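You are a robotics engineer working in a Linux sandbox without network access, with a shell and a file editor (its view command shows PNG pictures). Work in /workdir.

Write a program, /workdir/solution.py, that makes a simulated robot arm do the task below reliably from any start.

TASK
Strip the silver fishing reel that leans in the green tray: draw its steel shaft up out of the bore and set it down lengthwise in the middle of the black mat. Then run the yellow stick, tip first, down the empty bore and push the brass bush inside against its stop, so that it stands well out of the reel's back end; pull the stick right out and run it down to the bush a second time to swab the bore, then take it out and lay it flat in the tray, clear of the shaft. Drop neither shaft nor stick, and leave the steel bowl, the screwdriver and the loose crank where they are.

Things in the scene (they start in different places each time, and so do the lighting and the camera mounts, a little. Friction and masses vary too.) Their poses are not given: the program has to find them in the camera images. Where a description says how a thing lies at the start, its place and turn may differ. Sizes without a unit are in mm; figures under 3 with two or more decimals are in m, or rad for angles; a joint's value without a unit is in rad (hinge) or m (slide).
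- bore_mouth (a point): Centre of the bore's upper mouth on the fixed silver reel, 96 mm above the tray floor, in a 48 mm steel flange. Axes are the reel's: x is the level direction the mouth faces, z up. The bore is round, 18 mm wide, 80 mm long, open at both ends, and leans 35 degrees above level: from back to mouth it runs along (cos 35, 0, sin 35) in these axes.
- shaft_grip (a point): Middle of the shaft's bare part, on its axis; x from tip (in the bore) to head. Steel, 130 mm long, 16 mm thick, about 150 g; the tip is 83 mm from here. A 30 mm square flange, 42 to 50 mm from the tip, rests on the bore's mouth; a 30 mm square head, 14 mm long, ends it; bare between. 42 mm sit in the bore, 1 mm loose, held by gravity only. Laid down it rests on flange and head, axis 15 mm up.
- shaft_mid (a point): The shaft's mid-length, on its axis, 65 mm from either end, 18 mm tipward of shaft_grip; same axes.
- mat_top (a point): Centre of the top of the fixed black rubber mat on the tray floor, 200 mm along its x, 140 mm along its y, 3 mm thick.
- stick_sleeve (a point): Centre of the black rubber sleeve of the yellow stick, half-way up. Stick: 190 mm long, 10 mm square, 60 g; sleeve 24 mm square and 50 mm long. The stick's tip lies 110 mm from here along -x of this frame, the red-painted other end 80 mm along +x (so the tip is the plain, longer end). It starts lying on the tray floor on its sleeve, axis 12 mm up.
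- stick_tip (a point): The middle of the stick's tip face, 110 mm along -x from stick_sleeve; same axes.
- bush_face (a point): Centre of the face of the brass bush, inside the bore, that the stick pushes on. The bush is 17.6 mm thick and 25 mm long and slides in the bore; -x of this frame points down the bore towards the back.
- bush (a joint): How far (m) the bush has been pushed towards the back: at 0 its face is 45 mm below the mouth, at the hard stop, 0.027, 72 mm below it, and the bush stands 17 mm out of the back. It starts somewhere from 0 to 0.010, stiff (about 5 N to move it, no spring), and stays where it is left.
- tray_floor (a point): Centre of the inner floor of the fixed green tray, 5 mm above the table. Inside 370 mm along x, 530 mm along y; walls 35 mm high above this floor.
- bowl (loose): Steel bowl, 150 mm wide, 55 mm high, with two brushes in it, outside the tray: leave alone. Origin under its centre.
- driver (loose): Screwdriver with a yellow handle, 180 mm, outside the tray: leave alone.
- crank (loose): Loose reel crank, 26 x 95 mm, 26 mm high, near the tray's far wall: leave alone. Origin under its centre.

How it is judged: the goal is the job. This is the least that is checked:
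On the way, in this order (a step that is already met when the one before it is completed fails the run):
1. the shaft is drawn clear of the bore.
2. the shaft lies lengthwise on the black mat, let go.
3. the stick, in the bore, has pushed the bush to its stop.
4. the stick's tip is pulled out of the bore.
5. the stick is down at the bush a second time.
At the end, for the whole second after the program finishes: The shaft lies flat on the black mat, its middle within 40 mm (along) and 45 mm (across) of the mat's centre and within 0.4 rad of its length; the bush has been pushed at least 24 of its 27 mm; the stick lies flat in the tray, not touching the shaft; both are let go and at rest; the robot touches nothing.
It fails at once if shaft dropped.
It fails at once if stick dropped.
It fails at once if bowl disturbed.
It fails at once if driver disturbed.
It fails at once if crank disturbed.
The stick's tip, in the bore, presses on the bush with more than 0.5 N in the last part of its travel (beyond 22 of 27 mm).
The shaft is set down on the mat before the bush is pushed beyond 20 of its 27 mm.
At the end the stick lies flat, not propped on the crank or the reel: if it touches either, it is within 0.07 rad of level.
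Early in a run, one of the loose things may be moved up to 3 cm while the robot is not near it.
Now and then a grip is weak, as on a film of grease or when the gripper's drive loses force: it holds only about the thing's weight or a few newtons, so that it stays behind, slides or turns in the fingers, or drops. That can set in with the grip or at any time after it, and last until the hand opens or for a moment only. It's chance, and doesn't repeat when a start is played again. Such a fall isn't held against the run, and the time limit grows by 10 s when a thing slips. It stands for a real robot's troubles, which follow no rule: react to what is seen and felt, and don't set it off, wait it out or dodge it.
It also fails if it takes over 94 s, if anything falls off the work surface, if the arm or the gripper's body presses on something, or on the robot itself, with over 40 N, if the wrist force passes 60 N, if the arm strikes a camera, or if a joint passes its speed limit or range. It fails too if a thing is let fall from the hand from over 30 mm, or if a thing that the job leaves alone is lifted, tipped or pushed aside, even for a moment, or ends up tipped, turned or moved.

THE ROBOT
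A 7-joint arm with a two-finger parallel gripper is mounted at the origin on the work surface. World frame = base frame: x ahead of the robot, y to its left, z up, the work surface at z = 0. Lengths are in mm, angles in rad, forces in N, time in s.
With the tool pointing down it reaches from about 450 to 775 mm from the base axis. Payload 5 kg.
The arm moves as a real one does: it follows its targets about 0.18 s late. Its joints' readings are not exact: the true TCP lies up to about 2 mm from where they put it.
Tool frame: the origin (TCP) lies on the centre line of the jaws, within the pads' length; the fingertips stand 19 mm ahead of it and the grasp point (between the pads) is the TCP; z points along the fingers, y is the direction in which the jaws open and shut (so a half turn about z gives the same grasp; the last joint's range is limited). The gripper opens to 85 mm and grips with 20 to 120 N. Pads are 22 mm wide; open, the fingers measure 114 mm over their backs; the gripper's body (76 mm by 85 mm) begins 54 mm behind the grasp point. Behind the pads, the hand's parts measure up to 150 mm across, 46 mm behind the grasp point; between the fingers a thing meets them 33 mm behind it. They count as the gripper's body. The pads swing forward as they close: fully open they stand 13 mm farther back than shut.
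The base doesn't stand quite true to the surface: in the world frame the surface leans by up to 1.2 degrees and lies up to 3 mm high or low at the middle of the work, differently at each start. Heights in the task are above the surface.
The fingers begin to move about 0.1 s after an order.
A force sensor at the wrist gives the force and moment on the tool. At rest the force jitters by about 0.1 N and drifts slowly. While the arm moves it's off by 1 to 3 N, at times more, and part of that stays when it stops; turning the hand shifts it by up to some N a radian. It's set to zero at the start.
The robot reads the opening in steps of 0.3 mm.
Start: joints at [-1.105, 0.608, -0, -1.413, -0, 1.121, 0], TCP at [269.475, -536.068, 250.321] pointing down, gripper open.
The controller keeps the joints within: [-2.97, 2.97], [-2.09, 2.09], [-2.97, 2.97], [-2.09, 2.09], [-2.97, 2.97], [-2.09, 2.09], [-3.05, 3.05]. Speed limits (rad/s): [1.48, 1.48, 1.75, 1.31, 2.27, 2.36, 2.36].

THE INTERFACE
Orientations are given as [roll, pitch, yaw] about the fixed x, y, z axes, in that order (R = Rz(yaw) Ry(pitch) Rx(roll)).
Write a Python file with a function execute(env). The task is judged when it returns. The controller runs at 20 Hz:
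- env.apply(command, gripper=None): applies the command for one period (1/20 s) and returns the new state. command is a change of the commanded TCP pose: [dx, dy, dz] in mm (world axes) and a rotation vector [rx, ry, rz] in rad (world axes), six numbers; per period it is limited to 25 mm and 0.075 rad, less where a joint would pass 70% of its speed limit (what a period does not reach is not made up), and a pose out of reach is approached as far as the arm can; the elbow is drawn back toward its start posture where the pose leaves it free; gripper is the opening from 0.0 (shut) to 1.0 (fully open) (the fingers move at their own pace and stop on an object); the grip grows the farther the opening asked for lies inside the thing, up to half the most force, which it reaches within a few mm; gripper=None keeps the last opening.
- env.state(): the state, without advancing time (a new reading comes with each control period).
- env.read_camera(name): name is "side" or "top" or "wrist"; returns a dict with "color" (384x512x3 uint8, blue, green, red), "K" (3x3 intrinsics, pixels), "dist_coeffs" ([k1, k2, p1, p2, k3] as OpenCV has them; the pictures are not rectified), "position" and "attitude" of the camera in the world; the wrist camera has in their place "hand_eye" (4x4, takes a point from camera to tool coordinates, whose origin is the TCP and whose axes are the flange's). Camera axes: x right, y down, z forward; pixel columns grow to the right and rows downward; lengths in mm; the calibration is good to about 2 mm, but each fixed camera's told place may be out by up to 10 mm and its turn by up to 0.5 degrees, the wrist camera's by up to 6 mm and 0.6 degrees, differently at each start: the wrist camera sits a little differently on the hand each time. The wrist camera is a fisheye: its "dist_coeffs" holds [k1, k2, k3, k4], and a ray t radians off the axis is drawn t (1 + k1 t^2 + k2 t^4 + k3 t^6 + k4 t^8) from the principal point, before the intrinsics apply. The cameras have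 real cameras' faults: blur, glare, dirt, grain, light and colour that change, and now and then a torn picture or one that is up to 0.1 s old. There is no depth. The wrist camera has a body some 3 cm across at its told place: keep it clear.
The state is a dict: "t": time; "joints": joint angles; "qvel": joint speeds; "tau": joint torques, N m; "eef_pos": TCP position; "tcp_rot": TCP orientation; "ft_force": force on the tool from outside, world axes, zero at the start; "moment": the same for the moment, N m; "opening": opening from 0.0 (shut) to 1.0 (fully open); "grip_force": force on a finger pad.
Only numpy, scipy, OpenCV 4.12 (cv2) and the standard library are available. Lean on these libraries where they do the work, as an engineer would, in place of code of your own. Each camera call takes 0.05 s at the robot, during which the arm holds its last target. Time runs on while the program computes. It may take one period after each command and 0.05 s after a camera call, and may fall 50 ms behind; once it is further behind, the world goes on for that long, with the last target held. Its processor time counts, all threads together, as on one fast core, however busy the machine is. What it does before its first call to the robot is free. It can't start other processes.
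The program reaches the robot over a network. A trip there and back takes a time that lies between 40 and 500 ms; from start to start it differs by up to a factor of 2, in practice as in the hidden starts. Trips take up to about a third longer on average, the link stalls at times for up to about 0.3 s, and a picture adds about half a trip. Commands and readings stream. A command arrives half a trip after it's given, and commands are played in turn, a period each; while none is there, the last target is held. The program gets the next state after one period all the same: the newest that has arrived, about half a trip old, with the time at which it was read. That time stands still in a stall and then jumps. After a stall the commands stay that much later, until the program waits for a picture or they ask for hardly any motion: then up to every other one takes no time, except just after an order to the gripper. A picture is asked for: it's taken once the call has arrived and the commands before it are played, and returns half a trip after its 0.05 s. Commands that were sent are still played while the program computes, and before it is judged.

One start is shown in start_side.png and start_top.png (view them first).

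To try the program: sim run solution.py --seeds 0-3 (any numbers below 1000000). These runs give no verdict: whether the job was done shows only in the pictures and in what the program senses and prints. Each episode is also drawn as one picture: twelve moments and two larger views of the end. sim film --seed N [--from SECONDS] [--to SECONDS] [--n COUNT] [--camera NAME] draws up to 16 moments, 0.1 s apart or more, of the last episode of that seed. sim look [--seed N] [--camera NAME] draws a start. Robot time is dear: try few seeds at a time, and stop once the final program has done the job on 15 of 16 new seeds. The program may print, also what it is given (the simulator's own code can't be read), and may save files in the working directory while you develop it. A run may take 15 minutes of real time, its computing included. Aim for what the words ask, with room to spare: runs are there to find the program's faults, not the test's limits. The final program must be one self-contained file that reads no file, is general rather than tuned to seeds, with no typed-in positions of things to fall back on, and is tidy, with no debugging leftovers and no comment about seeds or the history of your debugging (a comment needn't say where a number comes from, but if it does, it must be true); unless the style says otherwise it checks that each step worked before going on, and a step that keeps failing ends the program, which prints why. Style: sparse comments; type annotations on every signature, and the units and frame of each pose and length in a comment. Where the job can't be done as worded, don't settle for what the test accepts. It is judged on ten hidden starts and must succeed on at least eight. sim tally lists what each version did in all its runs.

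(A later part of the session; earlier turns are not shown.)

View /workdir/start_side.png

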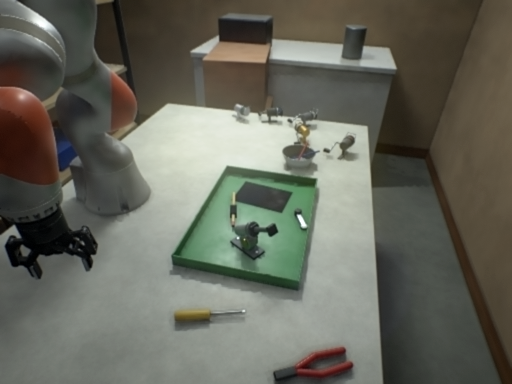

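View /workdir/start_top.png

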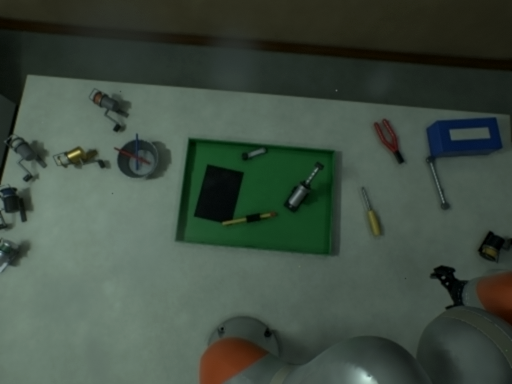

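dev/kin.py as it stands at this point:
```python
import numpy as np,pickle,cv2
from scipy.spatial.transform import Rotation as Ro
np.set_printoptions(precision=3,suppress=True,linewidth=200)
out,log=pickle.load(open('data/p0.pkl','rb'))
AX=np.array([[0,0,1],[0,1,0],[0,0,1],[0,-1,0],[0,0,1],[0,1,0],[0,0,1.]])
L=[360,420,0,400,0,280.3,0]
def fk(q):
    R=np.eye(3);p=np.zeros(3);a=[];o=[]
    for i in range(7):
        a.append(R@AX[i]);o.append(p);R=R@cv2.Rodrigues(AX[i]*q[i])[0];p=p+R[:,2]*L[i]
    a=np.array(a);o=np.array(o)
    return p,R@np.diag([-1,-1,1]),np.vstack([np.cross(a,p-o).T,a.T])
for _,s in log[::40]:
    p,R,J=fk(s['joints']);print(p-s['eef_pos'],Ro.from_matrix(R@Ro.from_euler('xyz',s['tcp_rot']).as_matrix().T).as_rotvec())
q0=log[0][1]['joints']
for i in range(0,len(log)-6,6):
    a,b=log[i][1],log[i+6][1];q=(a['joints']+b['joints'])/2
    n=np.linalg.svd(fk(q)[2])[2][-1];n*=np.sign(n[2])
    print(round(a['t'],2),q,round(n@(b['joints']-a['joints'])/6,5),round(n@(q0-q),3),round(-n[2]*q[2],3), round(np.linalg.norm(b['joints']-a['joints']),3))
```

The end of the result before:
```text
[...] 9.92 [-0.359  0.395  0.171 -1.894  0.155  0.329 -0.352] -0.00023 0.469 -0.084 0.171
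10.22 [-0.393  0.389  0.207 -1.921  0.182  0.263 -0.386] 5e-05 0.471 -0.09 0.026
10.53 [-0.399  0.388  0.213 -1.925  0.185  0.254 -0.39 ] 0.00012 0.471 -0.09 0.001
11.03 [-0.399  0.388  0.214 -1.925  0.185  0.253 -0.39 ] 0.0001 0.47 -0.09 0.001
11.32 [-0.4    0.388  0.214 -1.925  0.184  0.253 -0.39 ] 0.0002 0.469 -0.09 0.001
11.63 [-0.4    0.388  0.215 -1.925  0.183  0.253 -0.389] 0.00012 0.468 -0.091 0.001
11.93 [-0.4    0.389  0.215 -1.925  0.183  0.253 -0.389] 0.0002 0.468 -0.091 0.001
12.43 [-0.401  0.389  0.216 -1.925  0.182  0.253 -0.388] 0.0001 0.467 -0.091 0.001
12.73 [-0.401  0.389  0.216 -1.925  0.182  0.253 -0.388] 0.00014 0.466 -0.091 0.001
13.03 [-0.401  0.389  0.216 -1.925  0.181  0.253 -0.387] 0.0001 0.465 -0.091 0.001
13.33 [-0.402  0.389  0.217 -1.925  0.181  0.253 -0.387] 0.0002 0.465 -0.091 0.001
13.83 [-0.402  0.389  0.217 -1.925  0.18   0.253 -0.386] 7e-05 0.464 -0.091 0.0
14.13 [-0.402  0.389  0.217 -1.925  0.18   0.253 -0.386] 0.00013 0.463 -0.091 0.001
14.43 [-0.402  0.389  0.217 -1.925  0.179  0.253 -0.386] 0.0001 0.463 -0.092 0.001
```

```bash
cd /workdir; cat >> dev/kin.py <<'E'
A=[];B=[]
for i in range(0,len(log)-6,2):
    a,b=log[i][1],log[i+6][1]
    if abs(b['t']-a['t']-0.3)>0.02 or i<8 or a['t']-log[i-8][1]['t']>0.45: continue
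    q=log[i+6][1]['joints']
    n=np.linalg.svd(fk((a['joints']+b['joints'])/2)[2])[2][-1];n*=np.sign(n[2])
    A.append(n*(q0-q));B.append(n@(b['joints']-a['joints'])/6)
A=np.array(A);B=np.array(B)
for cols in ([0,1,2,4,5,6],[2,4],[1,2,4,5],[1,2,4],[1,2]):
    k=np.linalg.lstsq(A[:,cols],B,rcond=None)[0];print(cols,k,np.std(A[:,cols]@k-B))
E
python3 dev/kin.py | tail -5
```

```text
[0, 1, 2, 4, 5, 6] [-0.002 -0.536 -0.016  0.075  0.245 -0.003] 0.0001322151501657145
[2, 4] [0.028 0.024] 0.00029168842208061527
[1, 2, 4, 5] [0.001 0.023 0.046 0.137] 0.00027198880057869326
[1, 2, 4] [0.033 0.029 0.023] 0.000290799612010542
[1, 2] [1.136 0.084] 0.0008479056254780502
```

```bash
cd /workdir; mkdir -p src; cat > src/a_geom.py <<'E'
"""Strip the reel: lay its shaft on the mat, push and swab the bore with the stick, put the stick away.

Lengths are in mm, angles in rad, forces in N and times in s. A Pose is a 4x4 matrix that takes points from the
frame it describes into the world (robot base) frame, unless its comment names another parent frame.
"""
from __future__ import annotations

import itertools
from collections.abc import Callable, Iterable, Sequence
from typing import Any

import cv2
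import numpy as np
from numpy.linalg import inv, norm
from scipy.spatial.transform import Rotation

Array = np.ndarray
Pose = np.ndarray
Vector = Sequence[float] | np.ndarray
Span = tuple[float, float]


class StepFailed(Exception):
    """A step of the job could not be done."""


# ---------------------------------------------------------------- geometry

def pose(xyz: Vector = (0, 0, 0), rotvec: Vector = (0, 0, 0)) -> Pose:
    """Pose from a position (mm) and a rotation vector (rad), both in the parent frame."""
    matrix = np.eye(4)
    matrix[:3, :3] = cv2.Rodrigues(np.array(rotvec, float))[0]
    matrix[:3, 3] = xyz
    return matrix


def flat_pose(x: float, y: float, z: float, heading: float) -> Pose:
    """Pose at x, y, z (mm), turned by heading (rad) about the parent frame's z."""
    return pose((x, y, z), (0, 0, heading))


def transform(frame: Pose, points: Vector) -> Array:
    """Points (mm) of a frame, given in its parent frame."""
    return np.asarray(points) @ frame[:3, :3].T + frame[:3, 3]


def difference(start: Pose, end: Pose) -> Array:
    """Shift (mm) and rotation vector (rad) from start to end, in the axes of their parent frame."""
    turn = Rotation.from_matrix(end[:3, :3] @ start[:3, :3].T).as_rotvec()
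    return np.concatenate([end[:3, 3] - start[:3, 3], turn])


def displaced(frame: Pose, shift: Vector, turn: Vector = (0, 0, 0)) -> Pose:
    """The frame shifted (mm) and turned about its own origin (rad), in the axes of its parent frame."""
    result = pose(frame[:3, 3] + shift, turn)
    result[:3, :3] = result[:3, :3] @ frame[:3, :3]
    return result


def heading_of(frame: Pose) -> float:
    """Angle (rad) of the frame's x about its parent's z."""
    return float(np.arctan2(frame[1, 0], frame[0, 0]))


def unit(vectors: Array) -> Array:
    return vectors / (norm(vectors, axis=-1, keepdims=True) + 1e-12)


class Box:
    """A box given by its spans (mm) in `frame`, whose parent is the body. Methods work in the body frame, in mm."""

    def __init__(self, x: Span, y: Span, z: Span, frame: Pose | None = None) -> None:
        spans = np.array([x, y, z], float)
        self.half = np.abs(spans[:, 1] - spans[:, 0]) / 2
        self.place = (pose() if frame is None else frame) @ pose(spans.mean(axis=1))
        self.local = inv(self.place)
        self.normals = np.vstack([np.eye(3), -np.eye(3)])
        self.offsets = np.tile(self.half, 2)

    def excess(self, local: Array) -> Array:
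        return np.abs(local) - self.half

    def distance(self, points: Array) -> Array:
        """Signed distance of each point from the surface."""
        excess = self.excess(transform(self.local, points))
        return norm(np.maximum(excess, 0), axis=-1) + np.minimum(excess.max(axis=-1), 0)

    def hides(self, eye: Array, points: Array) -> Array:
        """Whether the solid stands between the eye and each point."""
        start = self.normals @ transform(self.local, eye)
        rate = self.normals @ transform(self.local, points).T - start[:, None] + 1e-9
        crossing = (self.offsets - 0.5 - start)[:, None] / rate
        return np.where(rate < 0, crossing, 0).max(axis=0) < np.where(rate > 0, crossing, 1).min(axis=0)

    def curves(self, eye: Array, spacing: float) -> Iterable[tuple[Array, Array, Array]]:
        """Points, tangents and the number of adjoining faces turned to the eye, in the solid's own frame."""
        for axis, first, second in itertools.product(range(3), (-1, 1), (-1, 1)):
            signs = np.roll([0, first, second], axis)
            along = spread(self.half[axis], spacing)
            tangents = np.tile(np.eye(3)[axis], (len(along), 1))
            yield signs * self.half + tangents * along[:, None], tangents, np.full(len(along), np.sum(signs * eye > self.half))

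    def edges(self, eye: Array, spacing: float, creases: bool) -> tuple[Array, Array]:
        """Points and tangents on the outline seen from the eye, and if asked on the creases within it."""
        points, tangents, faces = map(np.concatenate, zip(*self.curves(transform(self.local, eye), spacing)))
        seen = faces >= 1 if creases else faces == 1
        return transform(self.place, points[seen]), tangents[seen] @ self.place[:3, :3].T


class Rod(Box):
    """A cylinder over a span (mm) of the x axis of `frame`, whose parent is the body."""

    def __init__(self, x: Span, radius: float, frame: Pose | None = None) -> None:
        super().__init__(x, (-radius, radius), (-radius, radius), frame)
        self.normals = np.vstack([[1, 0, 0], [-1, 0, 0], spokes(np.arange(16) * np.pi / 8)])
        self.offsets = np.repeat([self.half[0], radius], [2, 16])

    def excess(self, local: Array) -> Array:
        return np.stack([np.abs(local[..., 0]), norm(local[..., 1:], axis=-1)], axis=-1) - self.half[:2]

    def curves(self, eye: Array, spacing: float) -> Iterable[tuple[Array, Array, Array]]:
        length, radius = self.half[:2]
        angles = spread(np.pi, spacing / radius)
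        for end in (-1, 1):
            faces = (spokes(angles) @ eye > radius).astype(int) + (end * eye[0] > length)
            yield radius * spokes(angles) + (end * length, 0, 0), spokes(angles + np.pi / 2), faces
        along = spread(length, spacing)
        tangents = np.tile([1.0, 0, 0], (len(along), 1))
        grazing = np.arccos(radius / max(norm(eye[1:]), radius))
        for side in spokes(np.arctan2(eye[2], eye[1]) + np.array([-grazing, grazing])):
            yield radius * side + tangents * along[:, None], tangents, np.ones(len(along))


def spread(half: float, spacing: float) -> Array:
    """Centres of equal cells that cover -half to half."""
    count = max(2, round(2 * half / spacing))
    return ((np.arange(count) + 0.5) * 2 / count - 1) * half


def spokes(angles: Array) -> Array:
    """Unit vectors at these angles (rad) about x."""
    return np.column_stack([np.zeros(len(angles)), np.cos(angles), np.sin(angles)])


def bar(x: Span, width: float) -> Box:
    """A square bar over a span (mm) of the body's x axis."""
    return Box(x, (-width / 2, width / 2), (-width / 2, width / 2))


E
cat > src/c_vision.py <<'E'
# ---------------------------------------------------------------- vision

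class Link:
    """An uncertain pose in its parent's frame. `sigma` is its prior spread in its own axes: 3 x mm, 3 x rad."""

    def __init__(self, nominal: Pose, sigma: Vector) -> None:
        self.nominal = nominal
        self.value = nominal
        self.sigma = np.maximum(sigma, 1e-5)


def chained(links: Iterable[Link]) -> Pose:
    result = np.eye(4)
    for link in links:
        result = result @ link.value
    return result


class Body:
    """A shape, placed in the world by a chain of links."""

    def __init__(self, shape: Shape, *chain: Link) -> None:
        self.shape = shape
        self.chain = chain
        self.link = chain[-1]

    @property
    def pose(self) -> Pose:
        return chained(self.chain)

    def distance(self, points: Array) -> Array:
        """Signed distance (mm) of world points from the body."""
        local = transform(inv(self.pose), points)
        return np.min([solid.distance(local) for solid in self.shape.solids], axis=0)

    def hides(self, eye: Array, points: Array) -> Array:
        """Whether the body stands between the eye and each point (world, mm)."""
        to_body = inv(self.pose)
        eye, points = transform(to_body, eye), transform(to_body, points)
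        return np.any([solid.hides(eye, points) for solid in self.shape.solids], axis=0)


class View:
    """One picture, with the chain of links that places its camera in the world."""

    def __init__(self, picture: dict[str, Any], chain: Sequence[Link], hand: Body | None = None) -> None:
        self.matrix = np.array(picture["K"], float)
        self.distortion = np.array(picture["dist_coeffs"], float)
        self.fisheye = "hand_eye" in picture
        self.chain = chain
        self.hand = hand
        self.image = cv2.GaussianBlur(picture["color"].astype(np.float32), (0, 0), 0.6)

    @property
    def camera(self) -> Pose:
        return chained(self.chain)

    def project(self, points: Array) -> Array:
        """Pixels of world points (mm); points behind the camera land outside the picture."""
        local = transform(inv(self.camera), points)
        plane = local[..., :2] / np.maximum(local[..., 2:], 1e-3)
        radius = norm(plane, axis=-1, keepdims=True) + 1e-12
        if self.fisheye:
            angle = np.arctan(radius)
            plane = plane * angle / radius * np.polyval([*self.distortion[::-1], 1], angle ** 2)
        else:
            plane = plane * np.polyval([*self.distortion[[4, 1, 0]], 1], radius ** 2)
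        return plane * np.diag(self.matrix)[:2] + self.matrix[:2, 2]

    def rays(self, pixels: Array) -> Array:
        """Unit rays through pixels, in the camera frame."""
        undistort = cv2.fisheye.undistortPoints if self.fisheye else cv2.undistortPoints
        plane = undistort(np.array(pixels, float).reshape(-1, 1, 2), self.matrix, self.distortion)[:, 0]
        return unit(np.column_stack([plane, np.ones(len(plane))]))

    def covers(self, pixels: Array) -> Array:
        inside = np.all((pixels > 4) & (pixels < np.array(self.image.shape[1::-1]) - 5), axis=-1)
        return inside & (norm(pixels - self.matrix[:2, 2], axis=-1) < LENS_FIELD * self.matrix[0, 0])

    def colours(self, pixels: Array) -> Array:
        return cv2.remap(self.image, pixels.astype(np.float32), None, cv2.INTER_LINEAR, borderMode=cv2.BORDER_REPLICATE)


def greenness(colours: Array) -> Array:
    blue, green, red = np.moveaxis(colours, -1, 0)
    return (green - np.maximum(red, (red + blue) / 2)) / (green + 12)


def find_tray(view: View) -> Pose:
    """Pose of the tray's floor, from the largest green patch that has the tray's size."""
    green = (255 * greenness(cv2.blur(view.image, (3, 3))).clip(0, 1)).astype(np.uint8)
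    level, _ = cv2.threshold(green, 0, 255, cv2.THRESH_OTSU)
    camera = view.camera
    for share in (1.0, 0.8, 1.25, 0.6, 1.6):
        outlines, _ = cv2.findContours((green > share * level).astype(np.uint8), cv2.RETR_EXTERNAL, cv2.CHAIN_APPROX_NONE)
        for outline in sorted(outlines, key=cv2.contourArea)[-1:]:
            rays = view.rays(outline) @ camera[:3, :3].T
            rim = camera[:3, 3] + rays * (FLOOR_HEIGHT + WALL_HEIGHT - camera[2, 3]) / rays[:, 2:]
            centre, size, angle = cv2.minAreaRect(rim[:, :2].astype(np.float32))
            if np.abs(np.sort(size) / 2 - WALL - TRAY_HALF).max() < 15:
                heading = np.radians(angle + 90 * (size[0] > size[1]))
                return flat_pose(*centre, FLOOR_HEIGHT, np.arctan(np.tan(heading)))
    raise StepFailed("the green tray is not in the picture")


class Plan:
    """A view laid out flat over the tray, in which things are searched for by their patterns of colour."""

    CELL = 4.0  # mm
    MARGIN = 60.0  # mm beyond the tray's inside

    def __init__(self, view: View, floor: Pose, known: Sequence[Body] = ()) -> None:
        self.view = view
        self.floor = floor
        self.known = [*known, view.hand] if view.hand else known
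        self.x, self.y = np.meshgrid(*(np.arange(-half, half, self.CELL) for half in TRAY_HALF + self.MARGIN))
        self.inside = (np.abs(self.x) < TRAY_HALF[0]) & (np.abs(self.y) < TRAY_HALF[1])

    def layer(self, colour: str, height: float) -> Array:
        """How much (0 to 1) each cell shows a colour, at a height (mm) above the tray floor."""
        points = transform(self.floor, np.dstack([self.x, self.y, np.full_like(self.x, height)]))
        pixels = self.view.project(points)
        colours = self.view.colours(pixels)
        blue, green, red = np.moveaxis(colours, -1, 0)
        seen = self.view.covers(pixels)
        for body in self.known:
            seen &= ~body.hides(self.view.camera[:3, 3], points.reshape(-1, 3)).reshape(seen.shape)
        if colour == "yellow":
            amount = (np.minimum(red, green) - blue - 0.5 * np.abs(green - red)) / (green + 20) / 0.25
        elif colour == "red":
            amount = (red - np.maximum(green, blue)) / (red + 20) / 0.3
        elif colour == "sheen":
            grey = colours.mean(axis=-1).astype(np.uint8)
            ground = cv2.medianBlur(grey, 15).astype(float)
            amount = np.abs(grey - ground) / (ground + 20) / 0.4
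        else:
            amount = 1.4 - 1.8 * greenness(colours) / np.median(greenness(colours)[self.inside & seen])
        return (amount.clip(0, 1) * seen).astype(np.float32)

    def search(self, pattern: Pattern, headings: Array, allowed: Array | bool = True) -> tuple[float, float, float, float]:
        """Score, x, y (mm) and heading (rad) of the pattern's best match, in the tray floor's frame."""
        layers = {key: self.layer(*key) for key in pattern}
        cells = np.ceil(max(np.hypot(max(-p[0], p[1]), p[3]) for patches in pattern.values() for p in patches) / self.CELL)
        x, y = np.meshgrid(*[np.arange(-cells, cells + 1) * self.CELL] * 2)
        best = (-np.inf, 0.0, 0.0, 0.0)
        for heading in headings:
            along = x * np.cos(heading) + y * np.sin(heading)
            across = np.abs(y * np.cos(heading) - x * np.sin(heading))
            score = np.where(self.inside & allowed, 0.0, -np.inf)
            for key, patches in pattern.items():
                kernel = np.zeros(x.shape, np.float32)
                for start, end, inner, outer, weight in patches:
                    patch = (along >= start) & (along <= end) & (across >= inner) & (across <= outer)
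                    kernel[patch] += weight / patch.sum()
                score += cv2.filter2D(layers[key], -1, kernel, borderType=cv2.BORDER_CONSTANT)
            cell = score.argmax()
            best = max(best, (score.flat[cell], self.x.flat[cell], self.y.flat[cell], heading))
        return best


class Match:
    """The picture's edges found within `reach` pixels of a body's drawn edges."""

    def __init__(self, view: View, body: Body, others: Sequence[Body], reach: float) -> None:
        self.view = view
        self.body = body
        frame, eye = body.pose, view.camera[:3, 3]
        points, tangents = body.shape.edges(transform(inv(frame), eye))
        world = transform(frame, points)
        pixels = view.project(world)
        seen = view.covers(pixels)
        for other in {body, view.hand or body, *others}:
            seen &= ~other.hides(eye, world)
        self.expected = int(seen.sum())
        self.points = self.planes = np.zeros((0, 3))  # body frame, mm; unit normals in the camera frame
        self.polarity = np.zeros(0)
        if self.expected:
            along = unit(view.project(transform(frame, points + 0.2 * tangents)) - pixels)
            self.measure(points[seen], pixels[seen], along[seen], reach)

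    def measure(self, points: Array, pixels: Array, along: Array, reach: float) -> None:
        across = along[:, ::-1] * (-1, 1)
        offsets = np.arange(-reach - 1.5, reach + 1.6, 0.5)
        lines = pixels[:, None] + across[:, None] * offsets[:, None]
        profile = sum(self.view.colours(lines + side * along[:, None]) for side in (-1.2, 0, 1.2)) / 3
        change, offsets = profile[:, 4:] - profile[:, :-4], offsets[2:-2]
        light = change.mean(axis=-1)
        strength = np.hypot(self.body.shape.shading * light, norm(change - light[..., None], axis=-1))
        before, middle, after = strength[:, :-2], strength[:, 1:-1], strength[:, 2:]
        peaks = middle * ((middle > before) & (middle >= after)) * np.exp(-(offsets[1:-1] / reach) ** 2)
        rows = np.flatnonzero(peaks.max(axis=1) > MIN_CONTRAST)
        if len(rows):
            at = rows, peaks[rows].argmax(axis=1)
            shift = offsets[1:-1][at[1]] + 0.25 * (before[at] - after[at]) / (before[at] - 2 * middle[at] + after[at] - 1e-6)
            found = pixels[rows] + across[rows] * shift[:, None]
            self.points = points[rows]
            self.planes = unit(np.cross(self.view.rays(found), self.view.rays(found + along[rows])))
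            self.polarity = np.tanh(light[:, 1:-1][at] / (0.3 * profile[:, 3:-3].mean(axis=-1)[at] + 3))

    def errors(self) -> Array:
        """Distance (about pixels) of each drawn point from the edge found for it."""
        local = transform(inv(self.view.camera) @ self.body.pose, self.points)
        return np.sum(unit(local) * self.planes, axis=1) * self.view.matrix[0, 0]

    def support(self) -> float:
        """Share of the edges that should be seen which are seen where they should be."""
        return float(np.sum(np.abs(self.errors()) < 1.2) / max(self.expected, 20))

    def jacobian(self, links: Sequence[Link]) -> Array:
        """Change of the errors with a small motion of each link in its own axes."""
        camera = self.view.camera
        world = transform(self.body.pose, self.points)
        pull = self.planes @ camera[:3, :3].T * self.view.matrix[0, 0] / norm(world - camera[:3, 3], axis=1, keepdims=True)
        result = np.zeros((len(world), len(links), 6))
        for sign, chain in ((1, self.body.chain), (-1, self.view.chain)):
            for depth, link in enumerate(chain):
                if link in links:
                    frame = chained(chain[:depth + 1])
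                    twist = np.cross(world - frame[:3, 3], pull)
                    result[:, links.index(link)] += sign * np.hstack([pull @ frame[:3, :3], twist @ frame[:3, :3]])
        return result.reshape(len(world), 6 * len(links))


def fit(pairs: Iterable[tuple[View, Body]], links: Sequence[Link], others: Sequence[Body], reaches: Vector) -> None:
    """Move the links until each body's edges lie on those in its view (robust Gauss-Newton with priors)."""
    pairs = list(pairs)
    sigma = np.concatenate([link.sigma for link in links] + [[GLOW_SIGMA]])
    glow = 0.0  # pixels by which bright areas spill over their edges
    for reach in reaches:
        matches = [Match(view, body, others, reach) for view, body in pairs]
        polarity = np.concatenate([match.polarity for match in matches])
        jacobian = np.column_stack([np.vstack([match.jacobian(links) for match in matches]), polarity]) * sigma
        errors = np.concatenate([match.errors() for match in matches]) + glow * polarity
        prior = np.concatenate([difference(pose(), inv(link.nominal) @ link.value) for link in links] + [[glow]]) / sigma
        step = np.zeros(len(sigma))
        for scale in np.geomspace(reach, max(0.5, reach / 8), 8):
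            weighted = jacobian.T / (1 + ((errors + jacobian @ step) / scale) ** 2) / EDGE_SIGMA ** 2
            step = -np.linalg.solve(weighted @ jacobian + np.eye(len(sigma)), weighted @ errors + prior)
        step *= sigma
        glow += step[-1]
        for link, motion in zip(links, step[:-1].reshape(-1, 6)):
            link.value = link.value @ pose(motion[:3], motion[3:])


E
cat > src/b_models.py <<'E'
# ---------------------------------------------------------------- the things

class Shape:
    """A thing's solids (body frame, mm), and which of their edges are matched with pictures."""

    def __init__(self, solids: Sequence[Box], drawn: Sequence[Box] = (), spacing: float = 3.0, creases: bool = True,
                 shading: float = 1.0) -> None:
        self.solids = solids
        self.drawn = drawn or solids
        self.spacing = spacing  # mm between edge samples
        self.creases = creases
        self.shading = shading  # weight of brightness against hue in an edge

    def edges(self, eye: Array) -> tuple[Array, Array]:
        points, tangents = zip(*(solid.edges(eye, self.spacing, self.creases) for solid in self.drawn))
        return np.vstack(points), np.vstack(tangents)


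# Tray frame: centre of the inner floor, z up; mm.
TRAY_HALF = np.array([185.0, 265.0])
FLOOR_HEIGHT = 5.0
WALL_HEIGHT = 35.0
WALL = 4.0
TRAY = Shape([Box((side * 185, side * 189), (-269, 269), (-5, 35)) for side in (-1, 1)]
             + [Box((-189, 189), (side * 265, side * 269), (-5, 35)) for side in (-1, 1)],
             [Box((-189, 189), (-269, 269), (-5, 35))], spacing=12, creases=False, shading=0.3)

# Mat frame: centre of its top; mm.
MAT_THICKNESS = 3.0
MAT = Shape([Box((-100, 100), (-70, 70), (-MAT_THICKNESS, 0))], spacing=5, creases=False, shading=0.5)

# Reel frame: centre of the mouth, x level and outward, z up. BORE is given in it, with x up the bore; mm, rad.
MOUTH_HEIGHT = 96.0
BORE_LEAN = np.radians(35)
BORE = pose(rotvec=(0, -BORE_LEAN, 0))
REEL_PARTS = [Rod((-8, 0), 24, BORE), Rod((-80, -8), 21, BORE), Box((-80, 20), (-25, 25), (-96, -90))]
REEL = Shape([*REEL_PARTS, Rod((-25, 25), 24, flat_pose(-20, 0, -55, np.pi / 2))], REEL_PARTS)

# Shaft frame: middle of the bare part, x towards the head; mm.
SHAFT = Shape([Rod((-83, -41), 8), bar((-41, -33), 30), Rod((-33, 33), 8), bar((33, 47), 30)])

# Stick frame: centre of the sleeve, x towards the red end; mm.
STICK = Shape([bar((-110, -25), 10), bar((-25, 25), 24), bar((25, 80), 10)], creases=False, shading=0.5)

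# Crank frame: under its centre, x along it; mm.
CRANK = Shape([Box((-48, 48), (-13, 13), (0, 26))])

# For each colour and height (mm above the tray floor), patches in the thing's level frame:
# from and to along x (mm), from and to either side of x (mm), weight.
Pattern = dict[tuple[str, float], list[tuple[float, float, float, float, float]]]
MAT_PATTERN: Pattern = {("not green", 3): [(-96, 96, 0, 66, 1), (-100, 100, 74, 84, -0.5), (104, 114, 0, 70, -0.25),
                                           (-114, -104, 0, 70, -0.25)]}
REEL_PATTERN: Pattern = {("not green", 75): [(-65, 0, 0, 18, 0.6), (-65, 0, 34, 46, -0.4)],
                         ("not green", 120): [(12, 58, 0, 6, 0.3), (16, 52, 13, 24, -0.3)],
                         ("not green", 143): [(60, 74, 0, 13, 0.1)]}
STICK_PATTERN: Pattern = {("yellow", 14): [(-108, -28, 0, 5, 0.6), (28, 62, 0, 5, 0.3), (-22, 22, 0, 8, -0.5),
                                           (-108, 62, 12, 20, -0.5)],
                          ("red", 14): [(66, 80, 0, 5, 0.1)]}
CRANK_PATTERN: Pattern = {("not green", 12): [(-44, 44, 0, 8, 1), (-44, 44, 18, 26, -0.6), (52, 60, 0, 10, -0.15),
                                              (-60, -52, 0, 10, -0.15)]}

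LENS_FIELD = 1.2  # usable image radius, in focal lengths
MIN_CONTRAST = 3.0  # grey levels
EDGE_SIGMA = 1.0  # pixels
GLOW_SIGMA = 0.5  # pixels


E
cat > dev/t1.py <<'E'
import pickle,time
exec(''.join(open(f'src/{n}.py').read() for n in ('a_geom','b_models','c_vision')))
np.set_printoptions(precision=2,suppress=True,linewidth=200);cv2.setNumThreads(1)
out,log=pickle.load(open('data/p0.pkl','rb'))
def draw(v,bodies,z=2):
    im=cv2.resize(v.image,None,fx=z,fy=z,interpolation=cv2.INTER_CUBIC).clip(0,255).astype(np.uint8)
    for b in bodies:
        p,_=b.shape.edges(transform(inv(b.pose),v.camera[:3,3]))
        for u in v.project(transform(b.pose,p)): cv2.circle(im,tuple(np.round((u+.5)*z-.5).astype(int)),0,(255,0,255),-1)
    return im
tiles=[]
for i in [*range(1,7),*range(9,33)]:
    c=dict(out[0][1]);c['color']=cv2.imread(f'pics/look_{i}.png')
    v=View(c,[Link(pose(c['position'],Rotation.from_euler('xyz',c['attitude']).as_rotvec()),np.zeros(6))])
    t=time.time()
    try: F=find_tray(v)
    except StepFailed: print(i,'no tray'); tiles.append(draw(v,[])[240:550,310:710]); continue
    fl=Link(F,np.zeros(6));P=Plan(v,F)
    B=lambda sh,r,z:Body(sh,fl,Link(flat_pose(r[1],r[2],z,r[3]),np.zeros(6)))
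    m=P.search(MAT_PATTERN,np.radians(np.arange(-90,90,5)));mb=B(MAT,m,3)
    s=P.search(STICK_PATTERN,np.radians(np.arange(-180,180,4)));sb=B(STICK,s,12)
    r=Plan(v,F,[mb,sb]).search(REEL_PATTERN,np.radians(np.arange(-180,180,5)));rb=B(REEL,r,96)
    sh=Body(SHAFT,*rb.chain,Link(BORE@pose((41,0,0)),np.zeros(6)))
    k=Plan(v,F,[mb,sb,rb,sh]).search(CRANK_PATTERN,np.radians(np.arange(-90,90,8)))
    print(i,F[:2,3],round(heading_of(F),2),np.array([m,s,r,k]).ravel(),rb.pose[:2,3],round(time.time()-t,2))
    tiles.append(draw(v,[Body(TRAY,fl),mb,sb,rb,sh,B(CRANK,k,0)])[240:550,310:710])
cv2.imwrite('m.png',np.vstack([np.hstack(tiles[i:i+5]) for i in range(0,30,5)]))
E
python3 dev/t1.py
```

View /workdir/m.png

```text
1 [542.18  -8.91] 0.01 [   0.78  -45.   -153.      0.09    0.5    27.    -41.      1.75    0.74    3.    111.      0.52    0.64  159.     15.     -1.43] [544.22 102.12] 0.66
2 [542.74  -5.09] 0.07 [   0.76  -41.    163.     -0.26    0.82  -29.   -145.      2.51    0.64   -5.     11.      0.      0.6   159.     27.     -1.15] [537.01   5.56] 0.64
3 [558.88 -31.85] -0.12 [   0.77  -49.   -141.      0.09    0.42   47.    215.     -0.14    0.62  -69.   -169.      0.09    0.81  -37.     39.     -0.03] [ 469.65 -191.1 ] 0.65
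4 [538.89 -16.97] -0.12 [   0.74   11.   -157.      0.17    0.71  -97.    -41.      1.95    0.92   51.     75.      0.09    0.76  151.     11.     -1.43] [598.18  51.67] 0.64
5 [549.37  -8.14] 0.07 [   0.86  -29.     39.     -0.17    0.22   67.    163.      2.09    0.83  -73.   -157.     -0.17    0.68  159.    -29.     -1.15] [ 486.88 -169.61] 0.65
6 [539.71   1.73] -0.06 [  0.85 -13.    83.    -0.09   0.81  63.   187.    -0.28   0.97  27.   -61.    -0.09   0.81 139.   -25.    -1.29] [563.19 -60.7 ] 0.65
9 [538.21 -24.64] -0.13 [  0.8   71.   159.     0.17   0.79  59.    59.     1.47   0.62  43.   187.    -2.97   0.85 159.     3.    -1.15] [605.24 155.15] 0.66
10 [546.51   3.49] 0.07 [   0.84  -45.   -105.     -0.09    0.53  -53.    159.     -2.86    0.8   -17.     67.      0.61    0.8   155.    -49.      1.5 ] [524.98  69.17] 0.66
11 [539.75  -8.68] 0.01 [  0.83  -1.    79.    -0.17   0.55 -17.   183.    -0.14   0.81  15.   -97.    -0.17   0.67 159.   -25.    -1.43] [ 555.95 -105.48] 0.68
12 [568.25   2.7 ] -0.06 [   0.86   51.    151.      0.26    0.74   23.    -25.      0.7     0.95  -61.   -193.     -0.35    0.79  159.     -9.     -1.29] [ 494.99 -185.99] 0.69
13 [542.1  -18.85] -0.08 [   0.92   -5.    -53.      0.26    0.1  -121.    115.      1.47    0.74   43.   -169.      0.17    0.6   155.    -49.     -1.43] [ 570.71 -190.87] 0.7
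14 [543.93   1.46] 0.04 [   0.84  -17.     63.     -0.26    0.8     7.    -53.     -2.23    0.79   59.   -193.     -0.52    0.72  155.     23.     -1.01] [ 611.   -188.89] 0.67
15 [553.54 -13.67] -0.03 [   0.86   43.     59.     -0.26    0.67  -97.    -37.      1.54    0.73   35.   -169.     -0.26    0.59  163.    -21.     -1.29] [ 583.74 -183.59] 0.69
16 [560.71   4.53] -0.04 [   0.84  -29.   -145.      0.26    0.54   51.    -41.      0.63    0.62  -53.   -181.      0.09    0.86  151.    -69.      1.5 ] [ 499.67 -173.91] 0.68
17 [555.34 -19.43] -0.06 [   0.8   -21.   -173.      0.17    0.69   -1.     95.     -1.61    0.63  -69.     -5.     -0.35    0.74  159.     19.     -1.15] [486.16 -20.19] 0.67
18 [530.06 -16.08] -0.12 [   0.81   63.    119.      0.26    0.83   59.     -5.      2.37    0.73  -29.   -137.     -0.35    0.86  147.     -5.     -1.29] [ 485.01 -148.67] 0.74
19 [551.26 -26.62] -0.05 [  0.8  -17.   -97.     0.09   0.49 -21.   215.     0.07   0.79  67.    31.    -0.09   0.55  55.   -81.    -1.43] [619.6    1.31] 0.73
20 [567.76 -20.58] -0.16 [   0.79   55.   -129.      0.09    0.49  -21.     -1.      0.35    0.89  -53.    103.      0.35    0.73  115.      7.      1.5 ] [531.84  89.54] 0.64
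21 [535.12   6.02] -0.0 [   0.84   51.   -113.      0.09    0.86   51.     11.     -1.88    0.77  -17.     83.     -0.26    0.82  139.     31.     -1.15] [518.47  89.09] 0.65
22 [556.37   3.95] 0.13 [   0.81    7.   -109.      0.26    0.42  -21.    127.      2.79    0.86   39.     47.      0.26    0.8   151.    -21.     -1.29] [588.98  55.59] 0.6
23 [527.79   2.65] 0.13 [   0.81   -1.     43.     -0.17    0.78   -9.    159.      0.21    0.73  -57.   -129.     -0.52    0.94  163.     -1.     -1.29] [ 488.52 -132.8 ] 0.63
24 [541.21 -22.4 ] -0.08 [   0.75   -9.     39.      0.17    0.74  -13.    151.      1.82    0.69   39.   -105.     -3.14    0.85  167.     -5.     -1.43] [ 571.25 -130.3 ] 0.6
25 [559.96  -6.26] -0.06 [   0.78   19.    127.     -0.26    0.76  -73.   -185.      2.93    0.64  -17.     83.     -3.14    0.89  -57.    -81.     -0.59] [547.65  77.56] 0.61
26 [541.35 -26.46] -0.04 [   0.76   11.    119.     -0.26    0.83  -25.   -185.     -0.56    0.73   47.    -73.     -0.35    0.57  -61.    135.      1.22] [ 585.11 -101.44] 0.61
27 [562.    -4.49] -0.04 [   0.83   19.    155.      0.17    0.62   59.   -121.     -0.42    0.78   -1.   -193.      0.      0.88  147.     23.      1.5 ] [ 553.03 -197.28] 0.61
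28 [553.95 -13.49] -0.05 [   0.81    7.   -161.     -0.26    0.21  -61.     71.     -3.07    0.93   51.    155.      0.      0.73  131.     47.     -1.15] [613.15 138.56] 0.62
29 [562.88 -22.  ] -0.04 [   0.83   -9.     31.     -0.09    0.74    7.    219.      3.07    0.73   47.   -101.      0.26    0.89  159.     -9.     -1.29] [ 606.27 -124.6 ] 0.64
30 [527.1  -15.47] -0.11 [   0.85   11.   -129.      0.17    0.73  -93.    -49.      2.09    0.68  -97.    -53.      2.18    0.92  159.    -33.     -1.43] [424.91 -57.59] 0.64
31 [540.53 -26.96] -0.12 [   0.78   23.    -45.      0.26    0.78   43.   -181.     -0.49    0.7   -61.    147.     -0.09    0.83  131.     79.     -1.01] [498.2  126.46] 0.63
32 [532.67  -2.96] -0.03 [   0.81   -5.    115.      0.26    0.44   51.   -165.     -0.56    0.72  -21.    -45.     -0.17    0.7   119.    -45.      1.5 ] [510.42 -47.35] 0.62
```

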